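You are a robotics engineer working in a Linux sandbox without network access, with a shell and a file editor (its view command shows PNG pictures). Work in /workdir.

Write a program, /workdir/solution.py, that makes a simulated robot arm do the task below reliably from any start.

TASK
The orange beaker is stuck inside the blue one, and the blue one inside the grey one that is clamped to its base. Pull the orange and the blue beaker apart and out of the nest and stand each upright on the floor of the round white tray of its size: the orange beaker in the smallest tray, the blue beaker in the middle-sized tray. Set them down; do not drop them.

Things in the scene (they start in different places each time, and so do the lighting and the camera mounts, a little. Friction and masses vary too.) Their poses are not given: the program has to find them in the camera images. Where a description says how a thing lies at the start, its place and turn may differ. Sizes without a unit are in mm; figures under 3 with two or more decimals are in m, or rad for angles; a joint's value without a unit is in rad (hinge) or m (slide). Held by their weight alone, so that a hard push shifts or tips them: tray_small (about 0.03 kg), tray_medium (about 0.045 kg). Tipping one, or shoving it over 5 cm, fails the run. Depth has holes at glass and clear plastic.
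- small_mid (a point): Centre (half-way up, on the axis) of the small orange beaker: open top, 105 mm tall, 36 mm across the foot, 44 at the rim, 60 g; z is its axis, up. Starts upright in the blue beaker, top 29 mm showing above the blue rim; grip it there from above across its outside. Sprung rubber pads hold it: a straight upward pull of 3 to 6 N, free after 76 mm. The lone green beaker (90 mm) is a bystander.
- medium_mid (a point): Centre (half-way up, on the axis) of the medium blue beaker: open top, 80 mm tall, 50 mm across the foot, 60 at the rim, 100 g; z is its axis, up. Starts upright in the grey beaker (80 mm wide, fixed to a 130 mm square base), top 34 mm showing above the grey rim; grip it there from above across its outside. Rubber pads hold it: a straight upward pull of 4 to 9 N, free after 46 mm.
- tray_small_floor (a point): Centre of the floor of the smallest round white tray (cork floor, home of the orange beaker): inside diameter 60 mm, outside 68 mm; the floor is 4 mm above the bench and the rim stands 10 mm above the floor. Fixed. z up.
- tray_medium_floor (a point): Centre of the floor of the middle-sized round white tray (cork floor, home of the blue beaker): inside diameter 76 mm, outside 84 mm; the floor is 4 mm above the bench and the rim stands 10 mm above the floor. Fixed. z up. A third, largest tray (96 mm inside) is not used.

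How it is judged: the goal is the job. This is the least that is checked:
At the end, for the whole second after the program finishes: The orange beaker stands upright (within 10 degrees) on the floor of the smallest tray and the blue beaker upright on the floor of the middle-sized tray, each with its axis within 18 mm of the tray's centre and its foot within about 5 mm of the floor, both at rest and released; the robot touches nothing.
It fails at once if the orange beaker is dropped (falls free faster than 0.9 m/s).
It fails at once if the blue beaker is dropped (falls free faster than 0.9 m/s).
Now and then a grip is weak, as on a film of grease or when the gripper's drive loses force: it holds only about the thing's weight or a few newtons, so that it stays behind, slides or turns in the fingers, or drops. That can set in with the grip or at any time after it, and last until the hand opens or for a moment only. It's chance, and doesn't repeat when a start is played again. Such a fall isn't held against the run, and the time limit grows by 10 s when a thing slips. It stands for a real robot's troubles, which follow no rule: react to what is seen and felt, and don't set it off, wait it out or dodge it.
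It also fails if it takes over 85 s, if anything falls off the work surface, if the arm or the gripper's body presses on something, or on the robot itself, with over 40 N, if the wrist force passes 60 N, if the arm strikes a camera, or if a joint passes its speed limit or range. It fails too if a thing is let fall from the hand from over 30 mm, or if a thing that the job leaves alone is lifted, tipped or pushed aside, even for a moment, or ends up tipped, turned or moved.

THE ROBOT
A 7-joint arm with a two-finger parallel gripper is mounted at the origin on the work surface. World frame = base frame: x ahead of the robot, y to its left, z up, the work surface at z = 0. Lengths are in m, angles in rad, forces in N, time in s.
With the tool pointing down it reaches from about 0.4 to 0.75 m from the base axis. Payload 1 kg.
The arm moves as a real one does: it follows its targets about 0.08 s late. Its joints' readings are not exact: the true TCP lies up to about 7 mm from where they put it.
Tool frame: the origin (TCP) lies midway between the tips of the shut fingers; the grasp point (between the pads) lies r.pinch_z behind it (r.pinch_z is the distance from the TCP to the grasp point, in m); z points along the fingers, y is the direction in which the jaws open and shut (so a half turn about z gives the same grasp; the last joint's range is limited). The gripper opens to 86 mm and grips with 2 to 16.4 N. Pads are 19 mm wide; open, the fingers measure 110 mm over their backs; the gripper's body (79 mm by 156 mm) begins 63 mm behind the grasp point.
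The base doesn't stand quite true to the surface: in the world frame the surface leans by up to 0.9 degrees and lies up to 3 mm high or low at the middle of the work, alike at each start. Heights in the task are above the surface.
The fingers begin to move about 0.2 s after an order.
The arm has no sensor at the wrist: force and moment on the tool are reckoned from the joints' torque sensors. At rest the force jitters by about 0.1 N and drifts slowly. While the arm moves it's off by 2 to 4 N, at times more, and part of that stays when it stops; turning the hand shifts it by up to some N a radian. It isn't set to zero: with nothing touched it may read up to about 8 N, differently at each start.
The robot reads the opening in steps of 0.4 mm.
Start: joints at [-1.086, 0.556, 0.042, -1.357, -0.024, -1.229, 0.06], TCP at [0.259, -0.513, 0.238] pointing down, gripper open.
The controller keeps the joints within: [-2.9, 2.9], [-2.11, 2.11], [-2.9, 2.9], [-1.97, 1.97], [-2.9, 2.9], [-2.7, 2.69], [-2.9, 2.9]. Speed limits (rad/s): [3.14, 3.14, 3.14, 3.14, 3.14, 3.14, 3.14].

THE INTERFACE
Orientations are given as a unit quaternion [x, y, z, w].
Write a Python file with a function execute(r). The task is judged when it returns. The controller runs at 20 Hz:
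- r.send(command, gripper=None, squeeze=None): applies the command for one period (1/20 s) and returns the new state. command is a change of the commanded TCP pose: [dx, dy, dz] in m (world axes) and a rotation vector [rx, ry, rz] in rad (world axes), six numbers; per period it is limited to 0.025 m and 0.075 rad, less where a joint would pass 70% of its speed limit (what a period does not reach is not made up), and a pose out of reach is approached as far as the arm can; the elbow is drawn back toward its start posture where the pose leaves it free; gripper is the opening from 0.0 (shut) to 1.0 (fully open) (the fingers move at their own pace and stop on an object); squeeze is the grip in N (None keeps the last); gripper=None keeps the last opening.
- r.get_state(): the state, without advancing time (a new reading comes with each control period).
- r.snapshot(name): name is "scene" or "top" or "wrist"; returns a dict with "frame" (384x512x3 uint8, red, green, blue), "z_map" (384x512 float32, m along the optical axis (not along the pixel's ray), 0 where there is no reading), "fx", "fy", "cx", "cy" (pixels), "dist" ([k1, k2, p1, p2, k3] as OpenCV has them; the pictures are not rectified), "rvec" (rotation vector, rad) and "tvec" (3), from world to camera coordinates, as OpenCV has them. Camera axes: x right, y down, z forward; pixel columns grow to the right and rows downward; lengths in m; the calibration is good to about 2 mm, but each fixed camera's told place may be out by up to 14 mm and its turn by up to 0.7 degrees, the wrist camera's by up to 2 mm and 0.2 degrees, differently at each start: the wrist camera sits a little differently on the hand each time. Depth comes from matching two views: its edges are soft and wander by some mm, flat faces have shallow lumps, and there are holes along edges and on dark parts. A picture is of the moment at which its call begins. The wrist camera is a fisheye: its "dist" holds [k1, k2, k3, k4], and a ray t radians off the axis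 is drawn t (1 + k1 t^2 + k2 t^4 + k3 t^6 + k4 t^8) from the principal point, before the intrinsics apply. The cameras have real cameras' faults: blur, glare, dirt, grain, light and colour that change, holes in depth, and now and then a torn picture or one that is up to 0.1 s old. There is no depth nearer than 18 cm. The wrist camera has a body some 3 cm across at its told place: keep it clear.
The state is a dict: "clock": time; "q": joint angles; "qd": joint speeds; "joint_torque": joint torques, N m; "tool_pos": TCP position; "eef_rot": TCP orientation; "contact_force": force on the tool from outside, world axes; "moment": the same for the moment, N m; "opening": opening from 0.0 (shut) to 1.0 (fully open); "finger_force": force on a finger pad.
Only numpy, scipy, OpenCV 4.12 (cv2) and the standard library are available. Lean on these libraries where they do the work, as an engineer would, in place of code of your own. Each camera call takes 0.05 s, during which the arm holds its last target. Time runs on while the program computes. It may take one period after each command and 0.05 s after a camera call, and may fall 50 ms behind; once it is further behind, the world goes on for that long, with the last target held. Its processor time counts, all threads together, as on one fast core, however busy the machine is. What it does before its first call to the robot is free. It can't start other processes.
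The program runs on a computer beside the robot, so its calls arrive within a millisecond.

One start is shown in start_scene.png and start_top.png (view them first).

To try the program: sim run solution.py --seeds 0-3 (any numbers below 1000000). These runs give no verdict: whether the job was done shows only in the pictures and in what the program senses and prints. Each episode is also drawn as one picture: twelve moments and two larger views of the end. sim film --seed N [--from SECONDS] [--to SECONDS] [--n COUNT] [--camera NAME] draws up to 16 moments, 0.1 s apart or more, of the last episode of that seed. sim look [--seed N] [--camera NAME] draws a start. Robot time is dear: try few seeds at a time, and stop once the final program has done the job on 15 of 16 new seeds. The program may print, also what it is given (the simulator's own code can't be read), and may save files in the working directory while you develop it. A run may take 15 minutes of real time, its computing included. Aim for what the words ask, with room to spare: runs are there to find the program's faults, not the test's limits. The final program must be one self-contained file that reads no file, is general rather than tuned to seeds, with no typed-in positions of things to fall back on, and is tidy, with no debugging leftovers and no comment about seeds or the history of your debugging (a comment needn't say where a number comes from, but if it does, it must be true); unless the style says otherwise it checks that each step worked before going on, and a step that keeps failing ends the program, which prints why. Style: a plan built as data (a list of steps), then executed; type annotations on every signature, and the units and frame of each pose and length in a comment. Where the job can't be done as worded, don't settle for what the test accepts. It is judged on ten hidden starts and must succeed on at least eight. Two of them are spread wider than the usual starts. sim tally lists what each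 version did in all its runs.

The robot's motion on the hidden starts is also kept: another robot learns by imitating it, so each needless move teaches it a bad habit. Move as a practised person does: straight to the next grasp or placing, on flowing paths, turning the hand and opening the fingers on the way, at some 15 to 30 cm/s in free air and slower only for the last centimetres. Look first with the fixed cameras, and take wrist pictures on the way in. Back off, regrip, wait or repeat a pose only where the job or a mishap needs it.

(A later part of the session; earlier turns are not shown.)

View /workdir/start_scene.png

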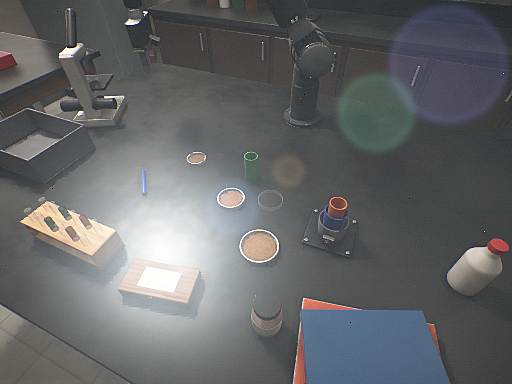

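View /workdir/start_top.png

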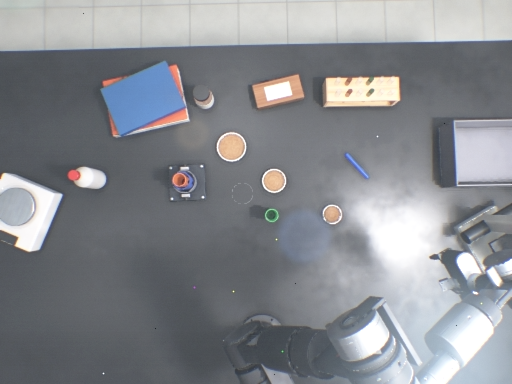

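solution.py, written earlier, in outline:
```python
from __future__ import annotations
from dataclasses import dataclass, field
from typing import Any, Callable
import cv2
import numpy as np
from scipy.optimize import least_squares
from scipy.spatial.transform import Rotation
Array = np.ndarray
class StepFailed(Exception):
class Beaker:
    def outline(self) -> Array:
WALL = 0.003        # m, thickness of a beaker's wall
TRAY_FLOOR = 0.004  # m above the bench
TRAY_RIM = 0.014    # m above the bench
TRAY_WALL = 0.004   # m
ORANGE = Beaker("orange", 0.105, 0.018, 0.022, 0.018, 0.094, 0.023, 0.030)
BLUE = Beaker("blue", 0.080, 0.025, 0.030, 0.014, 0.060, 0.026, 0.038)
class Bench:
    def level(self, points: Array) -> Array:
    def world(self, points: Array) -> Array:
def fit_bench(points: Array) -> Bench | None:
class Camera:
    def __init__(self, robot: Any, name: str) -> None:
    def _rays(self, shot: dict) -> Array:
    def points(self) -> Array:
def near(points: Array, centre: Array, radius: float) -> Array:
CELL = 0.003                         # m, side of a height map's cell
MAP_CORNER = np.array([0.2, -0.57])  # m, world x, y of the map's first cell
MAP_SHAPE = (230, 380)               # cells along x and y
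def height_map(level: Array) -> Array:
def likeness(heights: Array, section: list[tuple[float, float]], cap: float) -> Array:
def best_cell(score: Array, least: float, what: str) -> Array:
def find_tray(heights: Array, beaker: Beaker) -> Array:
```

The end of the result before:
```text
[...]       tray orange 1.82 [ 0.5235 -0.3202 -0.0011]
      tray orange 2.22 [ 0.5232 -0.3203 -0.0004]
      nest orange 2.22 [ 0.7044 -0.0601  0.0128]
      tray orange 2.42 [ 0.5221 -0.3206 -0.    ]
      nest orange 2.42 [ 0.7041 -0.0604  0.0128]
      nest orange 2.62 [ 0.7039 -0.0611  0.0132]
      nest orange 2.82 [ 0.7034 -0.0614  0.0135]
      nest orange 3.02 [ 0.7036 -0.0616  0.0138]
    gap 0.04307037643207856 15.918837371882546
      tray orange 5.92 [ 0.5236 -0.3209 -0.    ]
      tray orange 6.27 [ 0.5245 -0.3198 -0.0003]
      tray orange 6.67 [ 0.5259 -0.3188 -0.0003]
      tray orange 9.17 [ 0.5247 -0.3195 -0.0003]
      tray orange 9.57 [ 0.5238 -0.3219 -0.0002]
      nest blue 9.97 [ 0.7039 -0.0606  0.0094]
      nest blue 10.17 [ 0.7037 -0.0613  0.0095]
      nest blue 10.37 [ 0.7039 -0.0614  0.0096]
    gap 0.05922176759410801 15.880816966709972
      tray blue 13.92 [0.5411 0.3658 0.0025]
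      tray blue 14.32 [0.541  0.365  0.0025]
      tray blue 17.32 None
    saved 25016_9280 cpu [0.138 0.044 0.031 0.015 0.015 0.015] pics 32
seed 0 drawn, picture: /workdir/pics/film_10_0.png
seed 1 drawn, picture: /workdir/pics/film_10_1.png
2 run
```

```bash
cd /workdir; cat > lg.py <<'E'
import pickle,sys,numpy as np
np.set_printoptions(precision=1,suppress=True,linewidth=200,sign=' ',floatmode='fixed')
d=pickle.load(open('data/r_%s.pkl'%sys.argv[1],'rb')); a,b=map(float,sys.argv[2:4]); k=int(sys.argv[4]) if len(sys.argv)>4 else 1
p=np.array([0.259,-0.513,0.238])
for i,(c,g,st) in enumerate(d['log']):
    p=p+c[:3]
    if a<=st['clock']<=b and i%k==0: print('%.2f'%st['clock'],p*1000,(st['tool_pos']-p)*1000,'F',st['contact_force'],'g %.0f %.1f ff %.1f'%((g or 0)*86,st['opening']*86,st['finger_force']),*([st['q']] if len(sys.argv)>5 else []))
E
python3 lg.py 25014_9279 3.2 9.3; python3 lg.py 25014_9279 10.2 16 2
```

View /workdir/pics/film_10_0.png

```text
3.27 [ 495.2  190.1  180.7] [-1.7 -6.2 11.5] F [-10.3   0.5  -2.8] g 72 72.1 ff 0.0
3.32 [ 493.3  194.5  172.6] [ 4.8 -7.3 16.6] F [-7.3 -5.6  1.2] g 72 72.1 ff 0.0
3.37 [ 490.1  197.9  160.5] [ 9.2 -4.7 20.7] F [-5.7 -6.3  0.2] g 72 72.1 ff 0.0
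3.47 [ 487.6  198.6  148.4] [-0.4  4.7 12.8] F [-12.3  -0.8  -1.8] g 72 72.1 ff 0.0
3.52 [ 486.8  198.5  140.4] [  4.1   4.1  16.5] F [-7.3 -3.0  0.6] g 72 72.1 ff 0.0
3.57 [ 486.5  198.3  132.5] [  4.7   2.4  16.2] F [-7.1 -4.6 -0.3] g 72 72.1 ff 0.0
3.62 [ 486.4  198.2  124.7] [  1.5   1.5  14.0] F [-8.4 -5.8 -3.4] g 72 72.1 ff 0.0
3.67 [ 486.4  198.2  117.5] [  1.2   2.0  13.2] F [-8.3 -3.8 -1.3] g 72 72.1 ff 0.0
3.72 [ 486.4  198.2  111.4] [  2.2   2.4  12.3] F [-7.1 -3.8 -2.2] g 72 72.1 ff 0.0
3.77 [ 486.4  198.2  106.5] [  2.0   2.0  10.3] F [-7.5 -4.5 -1.5] g 72 72.1 ff 0.0
3.82 [ 486.4  198.2  103.0] [ 1.7  1.5  8.0] F [-6.6 -5.0 -1.2] g 72 72.1 ff 0.0
3.87 [ 486.4  198.2  100.8] [ 1.6  0.9  5.6] F [-8.2 -4.4 -1.6] g 0 72.1 ff 0.0
3.92 [ 486.4  198.2   99.8] [ 1.7  0.2  3.6] F [-7.7 -3.7 -1.7] g 0 72.1 ff 0.0
3.97 [ 486.4  198.2   99.4] [ 1.5 -0.1  2.2] F [-8.2 -3.7 -1.5] g 0 72.1 ff 0.0
4.02 [ 486.4  198.2   99.4] [ 1.0 -0.3  1.4] F [-8.3 -2.9 -0.9] g 0 72.1 ff 0.0
4.07 [ 486.4  198.2   99.4] [ 0.1 -0.5  0.9] F [-8.2 -2.7 -0.7] g 0 68.2 ff 0.0
4.12 [ 486.4  198.2   99.4] [-0.6 -0.6  0.6] F [-7.5 -3.4 -1.0] g 0 60.7 ff 0.0
4.17 [ 486.4  198.2   99.4] [-1.4 -0.9  0.2] F [-7.7 -2.8 -1.1] g 0 52.0 ff 0.0
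4.22 [ 486.4  198.2   99.4] [-1.8 -1.7 -0.1] F [-6.2 -5.4 -0.2] g 0 43.8 ff 17.0
4.27 [ 486.4  198.2   99.4] [-1.6 -1.7 -0.1] F [-7.1 -3.8 -0.6] g 0 43.4 ff 16.0
4.32 [ 486.4  198.2   99.4] [-1.6 -1.5 -0.1] F [-7.2 -4.2 -1.5] g 0 43.4 ff 16.0
4.37 [ 486.4  198.2   99.4] [-1.5 -1.5 -0.1] F [-7.8 -4.5 -1.4] g 0 43.4 ff 16.0
4.42 [ 486.4  198.2   99.4] [-1.4 -1.4 -0.0] F [-8.0 -4.4 -1.5] g 0 43.4 ff 16.0
4.47 [ 486.4  198.2   99.4] [-1.3 -1.4 -0.0] F [-8.1 -4.8 -1.6] g 0 43.4 ff 16.0
4.52 [ 486.4  198.2   99.4] [-1.3 -1.3 -0.0] F [-8.4 -5.0 -1.4] g 0 43.4 ff 16.0
4.57 [ 486.4  198.2   99.4] [-1.1 -1.3 -0.0] F [-8.4 -5.2 -1.3] g 0 43.4 ff 16.0
4.62 [ 486.4  198.2   99.4] [-1.1 -1.2  0.0] F [-9.0 -5.4 -1.4] g 0 43.4 ff 16.0
4.67 [ 486.4  198.2   99.5] [-0.9 -1.1 -0.0] F [-9.1 -5.4 -2.0] g 0 43.4 ff 16.0
4.72 [ 486.4  198.2   99.9] [-0.8 -1.0 -0.4] F [-9.0 -5.2 -1.8] g 0 43.4 ff 16.0
4.77 [ 486.4  198.2  101.0] [-0.8 -0.9 -1.5] F [-9.0 -5.4 -3.5] g 0 43.4 ff 16.0
4.82 [ 486.4  198.2  103.0] [-0.7 -0.6 -3.2] F [-8.8 -5.4 -5.1] g 0 43.4 ff 16.0
4.87 [ 486.4  198.2  106.0] [-0.5 -0.3 -5.6] F [-8.4 -5.5 -5.8] g 0 43.4 ff 16.0
4.92 [ 486.4  198.2  110.0] [-0.6  0.1 -8.4] F [-7.2 -4.4 -6.3] g 0 43.4 ff 16.0
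4.97 [ 486.4  198.2  114.9] [ -0.9   0.3 -10.8] F [-8.0 -4.2 -7.2] g 0 43.4 ff 16.0
5.02 [ 486.4  198.2  120.5] [ -1.0   0.2 -11.4] F [-8.4 -4.2 -6.7] g 0 43.4 ff 16.0
5.07 [ 486.4  198.2  126.4] [ -0.7   0.3 -10.8] F [-7.5 -4.8 -5.3] g 0 43.4 ff 16.0
5.12 [ 486.4  198.2  132.4] [-0.4  0.2 -9.8] F [-8.7 -4.9 -5.2] g 0 43.4 ff 16.0
5.17 [ 486.4  198.2  141.4] [ -0.3   0.0 -11.8] F [-9.0 -5.8 -4.2] g 0 43.4 ff 16.0
5.27 [ 486.4  198.2  150.4] [ 1.3  0.3 -6.9] F [-7.4 -5.3 -2.8] g 0 43.4 ff 16.0
5.32 [ 486.4  198.2  156.4] [ 0.1 -0.2 -9.1] F [-7.1 -4.6 -7.0] g 0 43.4 ff 16.0
5.37 [ 486.4  198.2  162.4] [-0.1 -1.0 -8.7] F [-8.3 -4.6 -4.2] g 0 43.4 ff 16.0
5.42 [ 486.4  198.2  168.4] [ 1.0 -0.6 -7.2] F [-8.4 -5.3 -2.6] g 0 43.4 ff 16.0
5.47 [ 486.5  198.1  174.4] [ 1.3 -0.0 -6.7] F [-7.7 -4.6 -2.5] g 0 43.4 ff 16.0
5.52 [ 487.3  197.3  183.4] [ 0.5  1.3 -9.7] F [-7.0 -4.6 -3.3] g 0 43.4 ff 16.0
5.62 [ 489.9  194.4  192.3] [ 0.2  4.4 -5.3] F [-7.5 -3.6 -1.0] g 0 43.4 ff 16.0
5.67 [ 493.2  190.9  197.7] [-4.0  7.1 -7.0] F [-7.1 -3.8 -2.9] g 0 43.4 ff 16.0
5.72 [ 497.7  186.0  202.4] [-7.5 10.2 -6.3] F [-7.9 -3.8 -3.4] g 0 43.4 ff 16.0
5.77 [ 503.5  179.8  206.2] [-7.8 13.1 -3.6] F [-8.7 -2.2 -1.6] g 0 43.4 ff 16.0
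5.82 [ 510.5  172.3  208.6] [-8.9 14.9 -1.2] F [-8.1 -2.1 -2.5] g 0 43.4 ff 16.0
5.87 [ 518.5  163.8  209.4] [-10.9  16.0   2.8] F [-7.8 -3.2 -1.3] g 0 43.4 ff 16.0
5.92 [ 531.8  149.7  207.0] [-15.4  22.2   9.1] F [-8.2 -4.8 -1.1] g 0 43.4 ff 16.0
6.02 [ 545.7  135.0  200.6] [-9.4 15.7 12.1] F [-4.1 -4.1 -3.1] g 0 43.4 ff 16.0
6.07 [ 554.9  125.2  194.6] [-16.2  17.1  14.7] F [-12.5  -3.4  -0.9] g 0 43.4 ff 16.0
6.12 [ 564.2  115.4  187.5] [-11.6  20.9  16.0] F [-5.2 -0.4 -1.2] g 0 43.4 ff 16.0
6.17 [ 573.4  105.6  179.8] [-12.3  18.0  15.4] F [-6.5 -2.6 -1.7] g 0 43.4 ff 16.0
6.22 [ 582.4   96.1  171.8] [-13.0  14.6  15.3] F [-7.2 -5.0 -2.2] g 0 43.4 ff 16.0
6.27 [ 594.4   83.4  159.8] [-15.0  17.8  19.4] F [-7.4 -2.9 -2.5] g 0 43.4 ff 16.0
6.37 [ 604.1   73.3  147.8] [-8.3 10.0 12.5] F [-2.7 -3.6 -4.5] g 0 43.4 ff 16.0
6.42 [ 608.9   68.5  139.8] [-12.0   8.4  15.4] F [-13.8  -4.2  -0.5] g 0 43.4 ff 16.0
6.47 [ 612.4   65.0  131.8] [-2.9  9.5 16.1] F [-3.7 -0.8 -0.3] g 0 43.4 ff 16.0
6.52 [ 614.7   62.7  123.8] [-2.7  6.8 14.0] F [-6.2 -2.3 -2.6] g 0 43.4 ff 16.0
6.57 [ 616.0   61.4  116.0] [-3.5  3.5 12.7] F [-8.6 -3.2 -2.9] g 0 43.4 ff 16.0
6.62 [ 616.6   60.8  108.8] [  0.1   2.5  12.6] F [-6.5 -1.9 -1.7] g 0 43.4 ff 16.0
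6.67 [ 616.7   60.7  102.7] [  2.2   2.8  12.0] F [-6.6 -1.3 -1.8] g 0 43.4 ff 16.0
6.72 [ 616.7   60.7   97.8] [  3.2   3.4  10.4] F [-6.2 -1.2 -2.3] g 0 43.4 ff 16.0
6.77 [ 616.7   60.7   94.3] [ 2.5  3.3  7.9] F [-7.4 -2.0 -2.9] g 0 43.4 ff 16.0
6.82 [ 616.7   60.7   92.0] [ 1.5  2.1  5.2] F [-7.8 -1.8 -3.1] g 0 43.4 ff 16.0
6.87 [ 616.7   60.7   90.7] [ 1.0  0.8  3.3] F [-7.7 -1.0 -3.0] g 0 43.4 ff 16.0
6.92 [ 616.7   60.7   89.6] [ 1.0  0.2  2.7] F [-7.3 -1.5 -1.6] g 0 43.4 ff 16.0
6.97 [ 616.7   60.7   88.7] [ 1.3  0.3  2.9] F [-7.5 -1.7 -1.5] g 0 43.4 ff 16.0
7.02 [ 616.7   60.7   87.7] [ 1.5  0.5  3.1] F [-7.3 -1.5 -2.0] g 0 43.4 ff 16.0
7.07 [ 616.7   60.7   86.7] [ 1.5  0.1  3.1] F [-7.6 -1.5 -1.8] g 0 43.4 ff 16.0
7.12 [ 616.7   60.7   85.7] [ 1.2 -0.6  2.9] F [-7.4 -1.2 -1.5] g 0 43.4 ff 16.0
7.17 [ 616.7   60.7   84.7] [ 1.0 -1.1  2.6] F [-7.0 -1.4 -1.0] g 0 43.4 ff 16.0
7.22 [ 616.7   60.7   83.7] [ 0.9 -1.2  2.4] F [-6.8 -0.9 -1.7] g 0 43.4 ff 16.0
7.27 [ 616.7   60.7   82.7] [ 0.8 -1.2  2.2] F [-6.4 -0.9 -1.9] g 0 43.4 ff 16.0
7.32 [ 616.7   60.7   81.7] [ 0.8 -1.4  2.1] F [-6.3 -2.2 -2.1] g 0 43.4 ff 16.0
7.37 [ 616.7   60.7   80.7] [ 1.6 -1.7  3.1] F [-6.8 -1.6  1.4] g 0 43.4 ff 15.9
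7.42 [ 616.7   60.7   79.7] [ 1.8 -1.7  4.0] F [-8.1 -1.6  4.6] g 0 43.4 ff 15.9
7.47 [ 616.7   60.7   79.0] [ 2.3 -1.6  4.7] F [-7.8 -2.0  7.2] g 0 43.4 ff 15.9
7.52 [ 616.7   60.7   78.7] [ 2.6 -1.5  5.0] F [-8.1 -1.4  9.2] g 0 43.4 ff 15.8
7.57 [ 616.7   60.7   78.7] [ 2.8 -1.5  5.0] F [-8.2 -1.0 10.1] g 0 43.4 ff 15.8
7.62 [ 616.7   60.7   78.7] [ 2.8 -1.5  5.0] F [-8.2 -0.9 10.0] g 0 43.4 ff 15.8
7.67 [ 616.7   60.7   78.7] [ 2.8 -1.5  5.0] F [-8.1 -0.7  9.1] g 0 43.4 ff 15.8
7.72 [ 616.7   60.7   78.7] [ 2.9 -1.7  5.0] F [-7.8 -0.7  9.5] g 0 43.4 ff 15.8
7.77 [ 616.7   60.7   78.7] [ 2.8 -1.7  5.0] F [-7.7 -0.8  9.2] g 0 43.4 ff 15.8
7.82 [ 616.7   60.7   78.7] [ 2.8 -1.7  5.0] F [-7.7 -0.7  9.1] g 0 43.4 ff 15.8
7.87 [ 616.7   60.7   78.7] [ 2.8 -1.7  5.0] F [-7.6 -0.8  9.1] g 0 43.4 ff 15.8
7.92 [ 616.7   60.7   78.7] [ 2.7 -1.7  5.0] F [-7.6 -0.5  9.0] g 0 43.4 ff 15.8
8.02 [ 616.7   60.7   78.7] [ 2.7 -1.7  5.0] F [-7.5 -1.0  9.1] g 64 43.4 ff 15.8
8.07 [ 616.7   60.7   78.7] [ 2.7 -1.7  5.0] F [-7.5 -0.8  9.0] g 64 43.4 ff 15.8
8.12 [ 616.7   60.7   78.7] [ 2.6 -1.7  5.0] F [-7.5 -0.7  8.9] g 64 43.4 ff 15.8
8.17 [ 616.7   60.7   78.7] [ 2.6 -1.7  5.0] F [-7.4 -0.7  8.8] g 64 43.4 ff 15.8
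8.22 [ 616.7   60.7   78.7] [ 2.5 -2.0  3.3] F [-6.4 -1.8 -0.4] g 64 47.4 ff 0.0
8.27 [ 616.7   60.7   78.7] [ 0.7 -2.3  0.6] F [-7.4 -2.3 -1.6] g 64 54.9 ff 0.0
8.32 [ 616.7   60.7   78.7] [-0.0 -2.3 -0.1] F [-7.5 -2.3 -0.5] g 64 60.7 ff 0.0
8.37 [ 616.7   60.7   78.7] [ 0.7 -1.7  0.2] F [-6.3 -2.7 -0.5] g 64 62.8 ff 0.0
8.42 [ 616.7   60.7   78.7] [ 0.2 -1.4  0.3] F [-7.5 -2.5 -0.4] g 64 63.5 ff 0.0
8.47 [ 616.7   60.7   78.7] [ 0.1 -1.1 -0.1] F [-6.9 -2.6 -0.6] g 64 63.9 ff 0.0
8.52 [ 616.7   60.7   79.3] [-0.0 -1.0 -0.7] F [-6.9 -2.8 -0.8] g 64 63.9 ff 0.0
8.57 [ 616.7   60.7   80.7] [ 0.1 -0.9 -1.9] F [-6.7 -2.4 -0.4] g 64 63.9 ff 0.0
8.62 [ 616.7   60.7   83.4] [-0.2 -0.7 -4.5] F [-6.4 -3.1 -0.8] g 64 63.9 ff 0.0
8.67 [ 616.7   60.7   87.4] [-2.3 -0.7 -8.7] F [-7.4 -2.3 -1.3] g 64 63.9 ff 0.0
8.72 [ 616.7   60.7   92.7] [ -4.6  -0.8 -13.3] F [-6.6 -2.3 -2.4] g 64 63.9 ff 0.0
8.77 [ 616.7   60.7   99.3] [ -5.4  -1.1 -15.6] F [-6.8 -2.4 -3.5] g 64 63.9 ff 0.0
8.82 [ 616.6   60.8  106.7] [ -3.7  -1.4 -15.1] F [-7.6 -1.1 -2.5] g 64 63.9 ff 0.0
8.87 [ 616.1   61.3  114.7] [ -1.3  -1.9 -13.5] F [-6.5 -1.8 -1.7] g 64 63.9 ff 0.0
8.92 [ 614.8   62.7  122.7] [  0.8  -3.3 -12.0] F [-6.6 -2.6 -1.0] g 64 63.9 ff 0.0
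8.97 [ 612.5   65.1  130.7] [  2.7  -5.8 -11.0] F [-6.9 -3.7 -1.4] g 64 63.9 ff 0.0
9.02 [ 609.0   68.9  138.6] [  4.4  -8.6 -10.5] F [-7.7 -3.4 -2.3] g 64 63.9 ff 0.0
9.07 [ 604.1   74.0  146.3] [  6.7 -10.9  -9.6] F [-7.8 -4.5 -1.7] g 64 63.9 ff 0.0
9.12 [ 594.5   84.1  156.4] [ 14.8 -16.1 -10.1] F [-5.2 -3.2 -1.1] g 86 63.9 ff 0.0
9.22 [ 582.4   96.9  163.8] [ 15.2 -13.0  -0.4] F [-9.6 -2.1  1.2] g 86 63.9 ff 0.0
9.27 [ 573.5  106.3  167.0] [ 19.5 -15.3  -1.4] F [-2.1 -1.7 -0.1] g 86 63.9 ff 0.0
10.27 [ 486.8  198.8   74.8] [  3.1   3.6  12.8] F [-7.1 -4.9 -1.6] g 86 86.1 ff 0.0
10.37 [ 486.8  198.8   69.0] [ 2.4  2.0  7.6] F [-8.2 -4.3 -0.7] g 0 86.1 ff 0.0
10.47 [ 486.8  198.8   67.5] [ 1.6  0.5  3.2] F [-6.9 -3.0 -1.9] g 0 86.1 ff 0.0
10.57 [ 486.8  198.8   67.5] [ 1.4  0.5  2.0] F [-7.7 -3.2 -1.3] g 0 82.2 ff 0.0
10.67 [ 486.8  198.8   67.5] [ 0.9  0.2  1.6] F [-7.0 -3.5 -0.9] g 0 66.0 ff 0.0
10.77 [ 486.8  198.8   67.5] [ 1.4 -1.1  1.6] F [-7.6 -3.8  2.9] g 0 59.6 ff 15.9
10.87 [ 486.8  198.8   67.5] [ 1.4 -1.1  1.6] F [-7.1 -4.1  4.2] g 0 59.6 ff 15.9
10.97 [ 486.8  198.8   67.5] [ 1.4 -1.1  1.5] F [-6.7 -4.3  5.4] g 0 59.6 ff 15.8
11.07 [ 486.8  198.8   67.5] [ 1.3 -1.1  1.5] F [-6.3 -4.1  5.6] g 0 59.6 ff 15.8
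11.17 [ 486.8  198.8   67.5] [ 1.3 -1.1  1.5] F [-6.3 -4.2  5.9] g 0 59.6 ff 15.8
11.27 [ 486.8  198.8   68.0] [ 1.3 -1.1  1.0] F [-6.0 -4.1  5.3] g 0 59.6 ff 15.8
11.37 [ 486.8  198.8   71.0] [ 1.3 -1.1 -2.0] F [-6.1 -4.3  3.2] g 0 59.6 ff 15.9
11.47 [ 486.8  198.8   78.1] [ 0.7 -1.3 -8.7] F [-2.8 -4.3 -5.0] g 0 59.6 ff 16.0
11.57 [ 486.8  198.8   88.6] [ -4.3  -3.7 -14.0] F [-4.8 -6.0 -8.2] g 0 59.6 ff 16.0
11.67 [ 486.8  198.8  100.5] [ -3.1  -3.1 -12.5] F [-5.1 -6.8 -8.1] g 0 59.6 ff 16.1
11.77 [ 486.8  198.5  115.5] [ -2.2  -1.3 -12.3] F [-6.5 -5.9 -4.7] g 0 59.6 ff 16.0
11.92 [ 487.4  193.7  130.5] [-1.7  7.1 -9.2] F [-4.9 -2.0 -3.9] g 0 59.6 ff 16.0
12.02 [ 488.8  182.6  142.5] [-4.0 12.8 -7.8] F [-8.5 -4.6 -3.4] g 0 59.6 ff 16.0
12.12 [ 491.1  164.1  154.5] [-2.8 16.5 -7.1] F [-7.0 -2.6 -2.6] g 0 59.6 ff 16.0
12.27 [ 495.7  126.6  171.5] [-1.1 14.6 -5.0] F [-8.0 -6.8 -2.0] g 0 59.6 ff 16.0
12.37 [ 499.0   99.8  179.3] [-4.1 21.9 -4.9] F [-9.0 -0.7 -2.1] g 0 59.6 ff 16.0
12.47 [ 502.4   73.0  183.2] [-1.1 15.7 -0.1] F [-5.6 -3.5 -1.6] g 0 59.6 ff 16.0
12.57 [ 506.5   39.5  184.0] [-3.2 24.4  1.2] F [-6.7 -1.0 -2.6] g 0 59.6 ff 16.0
12.72 [ 510.7    6.0  184.0] [-2.9 19.1  5.1] F [-7.9  0.2 -2.5] g 0 59.6 ff 16.0
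12.82 [514.0 -20.8 184.0] [-1.2 18.9  5.1] F [-5.8 -1.8 -2.6] g 0 59.6 ff 16.0
12.92 [517.3 -47.6 184.0] [-2.2 16.4  5.4] F [-6.8 -2.7 -2.7] g 0 59.6 ff 16.0
13.07 [522.3 -87.8 184.0] [-1.3 13.9  4.9] F [-3.2 -5.1 -2.4] g 0 59.6 ff 16.0
13.17 [ 525.6 -114.6  184.0] [-0.9 22.2  4.8] F [-5.8  2.1 -2.3] g 0 59.6 ff 16.0
13.27 [ 529.0 -141.4  182.5] [-2.8 16.6  6.1] F [-6.9 -2.3 -2.9] g 0 59.6 ff 16.0
13.37 [ 533.1 -174.9  174.5] [-2.2 24.4 11.8] F [-5.4  0.5 -1.7] g 0 59.6 ff 16.0
13.52 [ 537.1 -208.8  158.6] [-6.1 20.5 15.8] F [-10.8   3.6  -0.2] g 0 59.6 ff 16.0
13.62 [ 540.2 -235.2  142.8] [-1.5 17.3 15.7] F [-3.6 -0.1 -4.0] g 0 59.6 ff 16.0
13.72 [ 542.9 -257.4  126.8] [-5.9  8.1 15.5] F [-3.3 -1.0 -3.2] g 0 59.6 ff 16.0
13.87 [ 545.4 -277.6  102.9] [-4.7  1.5 12.8] F [-3.6 -1.0 -4.2] g 0 59.6 ff 16.0
13.97 [ 546.0 -282.4   87.5] [-0.6 -0.9 15.3] F [-2.1 -0.1 -0.7] g 0 59.6 ff 16.0
14.07 [ 546.1 -283.2   74.2] [-1.2 -0.9 10.7] F [-6.1  1.0 -3.2] g 0 59.6 ff 16.0
14.17 [ 546.1 -283.2   65.6] [ 2.9 -0.9  8.0] F [-3.2  0.3 -1.4] g 0 59.6 ff 16.0
14.27 [ 546.1 -283.2   61.8] [ 1.6  1.0  3.2] F [-4.5  0.8 -2.9] g 0 59.6 ff 16.0
14.37 [ 546.1 -283.2   59.7] [ 1.2 -0.1  2.6] F [-4.0  0.6 -2.4] g 0 59.6 ff 16.0
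14.47 [ 546.1 -283.2   57.7] [ 1.4 -0.6  3.1] F [-3.6 -0.2 -2.0] g 0 59.6 ff 16.0
14.57 [ 546.1 -283.2   55.7] [ 1.0 -0.2  2.6] F [-4.4 -0.3 -2.3] g 0 59.6 ff 16.0
14.67 [ 546.1 -283.2   53.7] [ 2.2 -0.8  3.6] F [-2.9  0.7  1.2] g 0 59.6 ff 15.9
14.77 [ 546.1 -283.2   51.7] [ 3.9 -1.5  5.0] F [-2.1  1.1  5.2] g 0 59.6 ff 15.8
14.87 [ 546.1 -283.2   50.1] [ 5.1 -1.9  6.3] F [-2.5  1.6 10.0] g 0 59.6 ff 15.7
14.97 [ 546.1 -283.2   49.7] [ 5.1 -1.9  6.6] F [-3.4  2.3 13.2] g 0 59.6 ff 15.7
15.07 [ 546.1 -283.2   49.7] [ 5.1 -2.0  6.6] F [-4.0  3.0 16.0] g 0 59.6 ff 15.6
15.17 [ 546.1 -283.2   49.7] [ 5.1 -2.0  6.5] F [-4.8  3.3 18.5] g 0 59.6 ff 15.6
15.27 [ 546.1 -283.2   49.7] [ 5.1 -2.0  6.5] F [-4.9  3.6 20.8] g 0 59.6 ff 15.6
15.42 [ 546.1 -283.2   49.7] [ 5.1 -2.0  6.4] F [-5.8  4.1 23.0] g 80 59.6 ff 15.5
15.52 [ 546.1 -283.2   49.7] [ 5.1 -2.0  6.4] F [-5.8  4.1 24.6] g 80 59.6 ff 15.5
15.62 [ 546.1 -283.2   49.7] [ 3.6 -1.7  1.4] F [-1.3 -0.1  0.9] g 80 63.5 ff 0.0
15.72 [ 546.1 -283.2   49.7] [-2.7  0.7 -2.4] F [-4.2  2.3 -1.6] g 80 76.8 ff 0.0
15.82 [ 546.1 -283.2   49.7] [-1.8  0.2 -2.3] F [-5.1  0.9 -1.8] g 80 79.7 ff 0.0
15.92 [ 546.1 -283.2   50.4] [-0.5  0.1 -2.8] F [-4.0  1.6 -1.4] g 80 80.0 ff 0.0
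```

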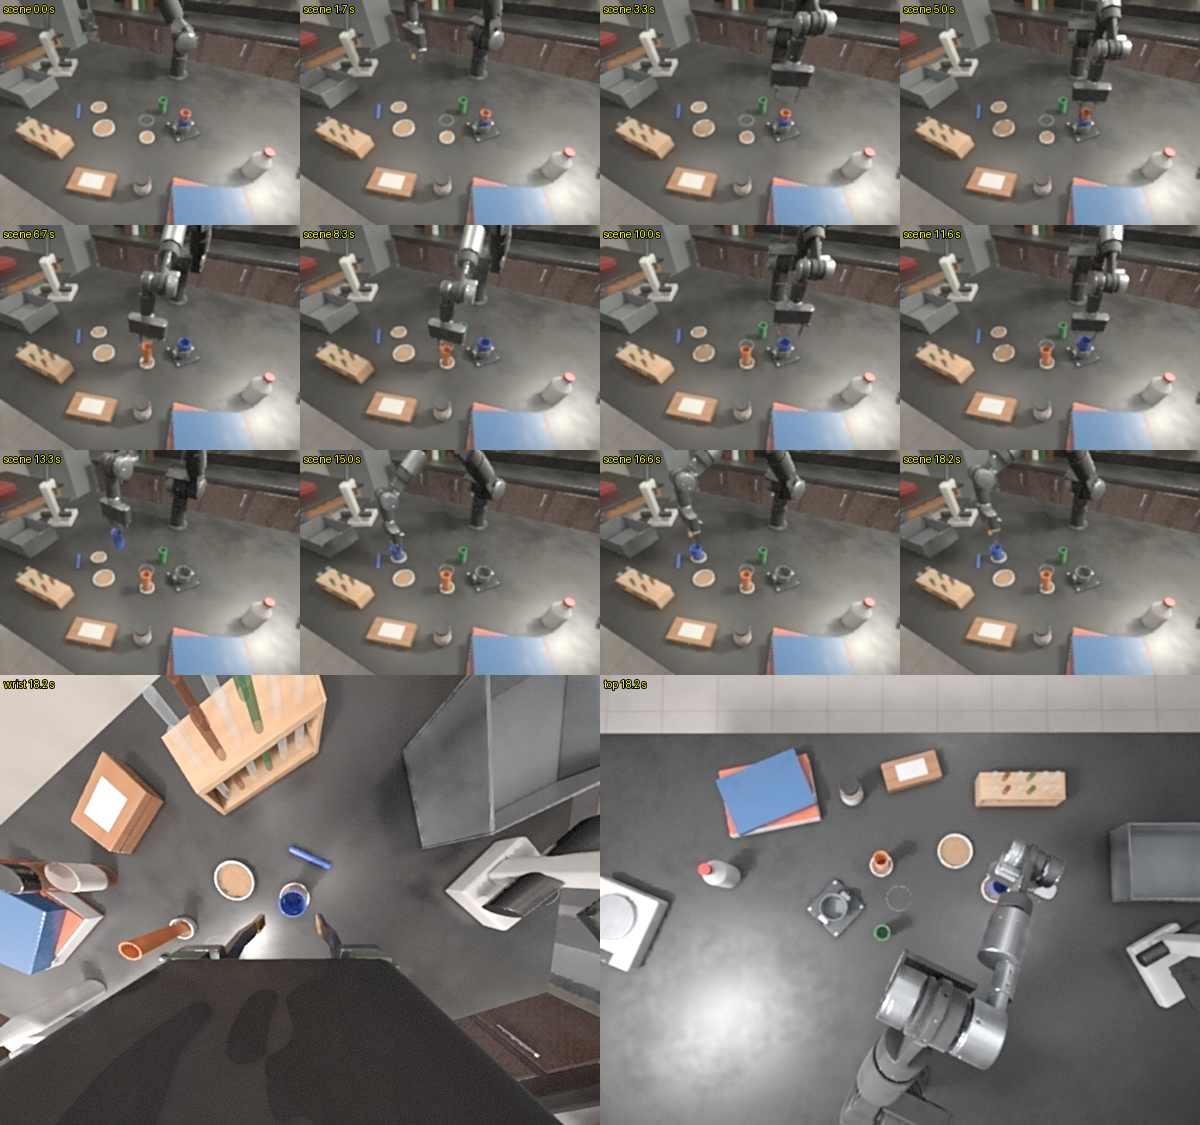

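```bash
cd /workdir; cat > view4.py <<'E'
import pickle,cv2,numpy as np,sys
from solution import Camera
from scipy.spatial.transform import Rotation as R
class Rb:
    def __init__(s,d): s.d=d
    def snapshot(s,n): return s.d
def dz(z,a,b): 
    im=cv2.applyColorMap(np.clip((z-a)/(b-a)*255,0,255).astype(np.uint8),cv2.COLORMAP_JET); im[z==0]=0; return im
rows=[]
for tag,ts in(('25014_9279',(5.9,13.3)),('25016_9280',(5.9,13.9))):
  d=pickle.load(open(f'data/r_{tag}.pkl','rb'))
  for t in ts:
    n,st,s=min(d['pics'],key=lambda p:abs(p[1]['clock']-t))
    P=Camera(Rb(s),'wrist').points();T=R.from_quat(st['eef_rot']).inv().apply(P-st['tool_pos'])
    T=T[(np.hypot(T[:,0],T[:,1])<.05)&(T[:,2]<.11)];print(len(T),T.min(0) if len(T) else 0,T.max(0) if len(T) else 0)
    im=np.zeros((360,600,3),np.uint8)
    for p in T:
        cv2.circle(im,(int(150+p[0]*3000),int(p[2]*3000)),1,(255,255,255),-1);cv2.circle(im,(int(450+p[0]*3000),int(180+p[1]*3000)),1,(255,255,255),-1)
    sl=np.s_[150:270,180:320]
    rows.append(np.hstack([cv2.resize(s['frame'][sl][...,::-1],None,fx=3,fy=3),cv2.resize(dz(s['z_map'],.17,.3)[sl],None,fx=3,fy=3,interpolation=0),im]))
cv2.imwrite('v.png',np.vstack(rows))
E
python3 view4.py
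```

View /workdir/v.png

```text
125 [-0.02774397 -0.018967    0.02101642] [0.02334176 0.0169066  0.10435529]
264 [-0.03975197 -0.02638482  0.01827408] [0.02932728 0.02105511 0.07418568]
121 [-0.03516194 -0.01966132  0.02270243] [0.02214284 0.0169586  0.10347603]
187 [-0.02685296 -0.02825052  0.0185079 ] [0.02847182 0.02153371 0.08414577]
```

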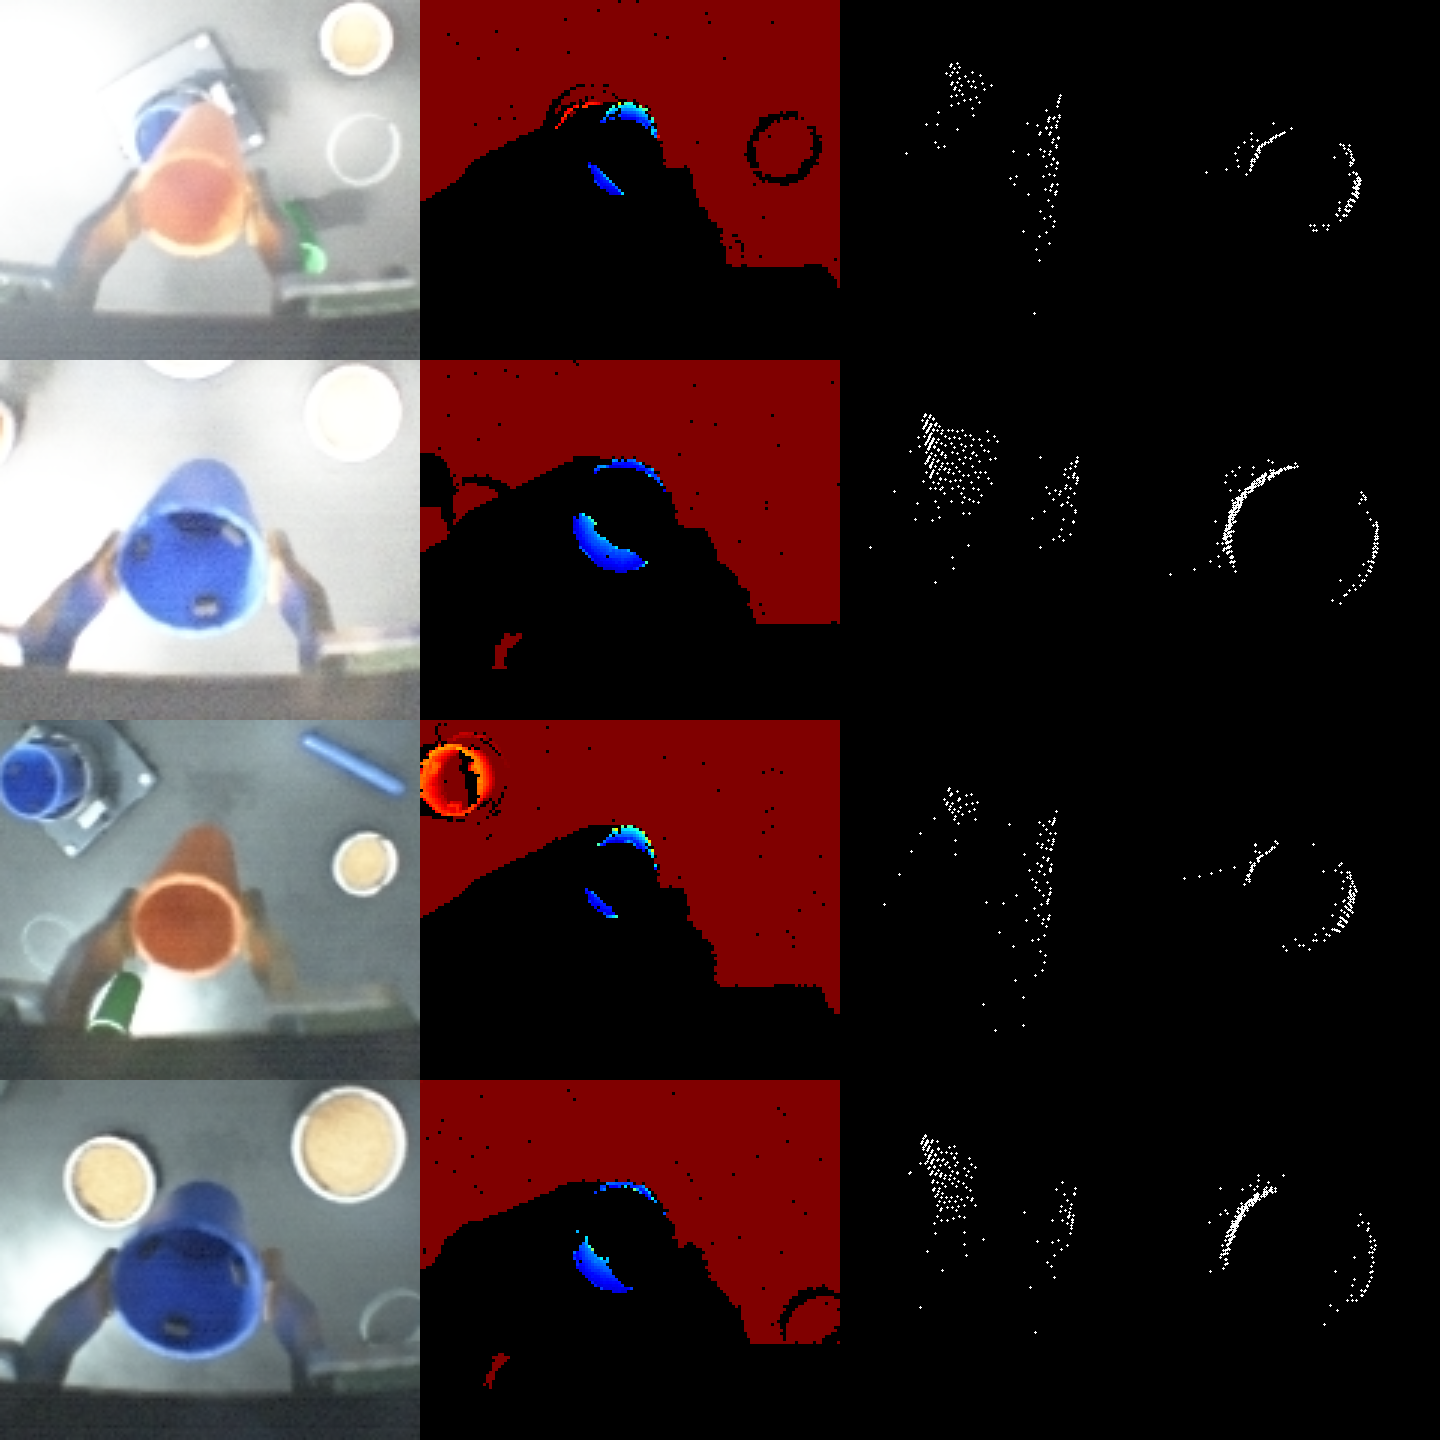

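```bash
cd /workdir; cat > v5.py <<'E'
import pickle,glob
from solution import *
class Rb:
    def __init__(s,d): s.d=d
    def snapshot(s,n): return s.d
ims=[]
for f in sorted(glob.glob('data/g*.pkl')):
    d=pickle.load(open(f,'rb'))
    P=Camera(Rb(d['top'][0]),'top').points();P=P[near(P,[.5,0],.65)];b=fit_bench(P[near(P,[.55,0],.35)]);H=height_map(b.level(P))
    n=find_nest(H);M=np.nan_to_num(H)
    k,lab,st,ce=cv2.connectedComponentsWithStats((cv2.dilate(M,np.ones((3,3)))>.009).astype(np.uint8))
    print([(tuple((MAP_CORNER+CELL*ce[i][::-1]).round(2).tolist()),int(M[lab==i].max()*1000)) for i in range(1,k) if st[i,4]>20],k)
    im=cv2.applyColorMap(np.clip(M/.12*255,0,255).astype(np.uint8),cv2.COLORMAP_JET);im[np.isnan(H)]=0;ims.append(cv2.resize(im[::-1,::-1],None,fx=2,fy=2,interpolation=0))
cv2.imwrite('v.png',np.vstack([np.hstack(ims[:2]),np.hstack(ims[2:4])]))
E
python3 v5.py
```

View /workdir/v.png

```text
[((0.26, -0.43), 608), ((0.24, -0.17), 681), ((0.31, -0.57), 128), ((0.33, -0.56), 227), ((0.43, 0.06), 59), ((0.51, 0.2), 111), ((0.52, -0.29), 13), ((0.57, -0.32), 11), ((0.57, -0.25), 11), ((0.61, 0.53), 161), ((0.62, -0.38), 14), ((0.62, -0.17), 10), ((0.65, -0.13), 12), ((0.66, 0.08), 9), ((0.67, -0.21), 11), ((0.67, 0.05), 11), ((0.72, -0.15), 12), ((0.72, -0.19), 10), ((0.81, 0.4), 64), ((0.85, -0.37), 77), ((0.85, 0.15), 103), ((0.88, -0.0), 35)] 32
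[((0.27, -0.44), 630), ((0.24, -0.16), 686), ((0.22, -0.45), 217), ((0.23, -0.56), 52), ((0.4, 0.22), 13), ((0.43, 0.26), 12), ((0.46, 0.04), 57), ((0.47, 0.18), 11), ((0.53, -0.16), 11), ((0.59, 0.55), 159), ((0.56, -0.26), 10), ((0.66, -0.39), 16), ((0.63, -0.28), 13), ((0.63, -0.24), 14), ((0.69, 0.09), 108), ((0.81, 0.41), 64), ((0.85, -0.37), 73), ((0.86, -0.08), 38), ((0.88, 0.19), 25)] 34
[((0.26, -0.45), 618), ((0.24, -0.18), 682), ((0.41, 0.22), 11), ((0.41, 0.27), 13), ((0.47, -0.06), 66), ((0.46, -0.33), 10), ((0.53, -0.3), 11), ((0.62, 0.14), 112), ((0.58, -0.14), 11), ((0.62, -0.34), 15), ((0.63, 0.52), 161), ((0.62, -0.13), 11), ((0.65, -0.21), 11), ((0.65, -0.14), 11), ((0.81, 0.4), 66), ((0.85, -0.38), 73), ((0.86, 0.14), 102), ((0.86, -0.09), 38)] 30
[((0.26, -0.43), 611), ((0.21, -0.24), 168), ((0.23, -0.15), 677), ((0.24, -0.53), 76), ((0.29, -0.56), 105), ((0.32, -0.56), 185), ((0.33, -0.53), 214), ((0.45, -0.01), 65), ((0.49, -0.32), 9), ((0.54, 0.35), 11), ((0.53, -0.34), 10), ((0.53, 0.42), 11), ((0.54, -0.29), 11), ((0.59, 0.54), 159), ((0.62, -0.32), 16), ((0.62, 0.18), 11), ((0.7, -0.05), 111), ((0.66, 0.15), 13), ((0.69, 0.16), 10), ((0.7, 0.23), 10), ((0.8, 0.42), 66), ((0.71, 0.2), 10), ((0.82, 0.17), 103), ((0.84, -0.35), 76), ((0.85, -0.03), 38)] 33
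[((0.25, -0.43), 615), ((0.23, -0.17), 689), ((0.28, -0.56), 70), ((0.32, -0.56), 248), ((0.42, 0.03), 57), ((0.47, -0.21), 11), ((0.55, 0.18), 111), ((0.63, -0.39), 15), ((0.63, 0.56), 118), ((0.61, -0.13), 11), ((0.63, -0.11), 10), ((0.65, -0.1), 9), ((0.69, 0.03), 13), ((0.69, -0.18), 12), ((0.69, -0.12), 11), ((0.71, 0.08), 11), ((0.81, 0.41), 65), ((0.84, -0.37), 77), ((0.85, -0.06), 36), ((0.87, 0.18), 102)] 31
[((0.26, -0.44), 610), ((0.24, -0.17), 678), ((0.29, -0.56), 140), ((0.41, 0.06), 67), ((0.44, 0.27), 10), ((0.5, -0.31), 10), ((0.57, 0.07), 108), ((0.51, 0.3), 10), ((0.54, -0.27), 12), ((0.61, 0.56), 130), ((0.63, -0.36), 15), ((0.61, -0.11), 10), ((0.7, -0.12), 13), ((0.81, 0.4), 66), ((0.84, -0.37), 76), ((0.86, 0.13), 104), ((0.87, -0.03), 37)] 31
```

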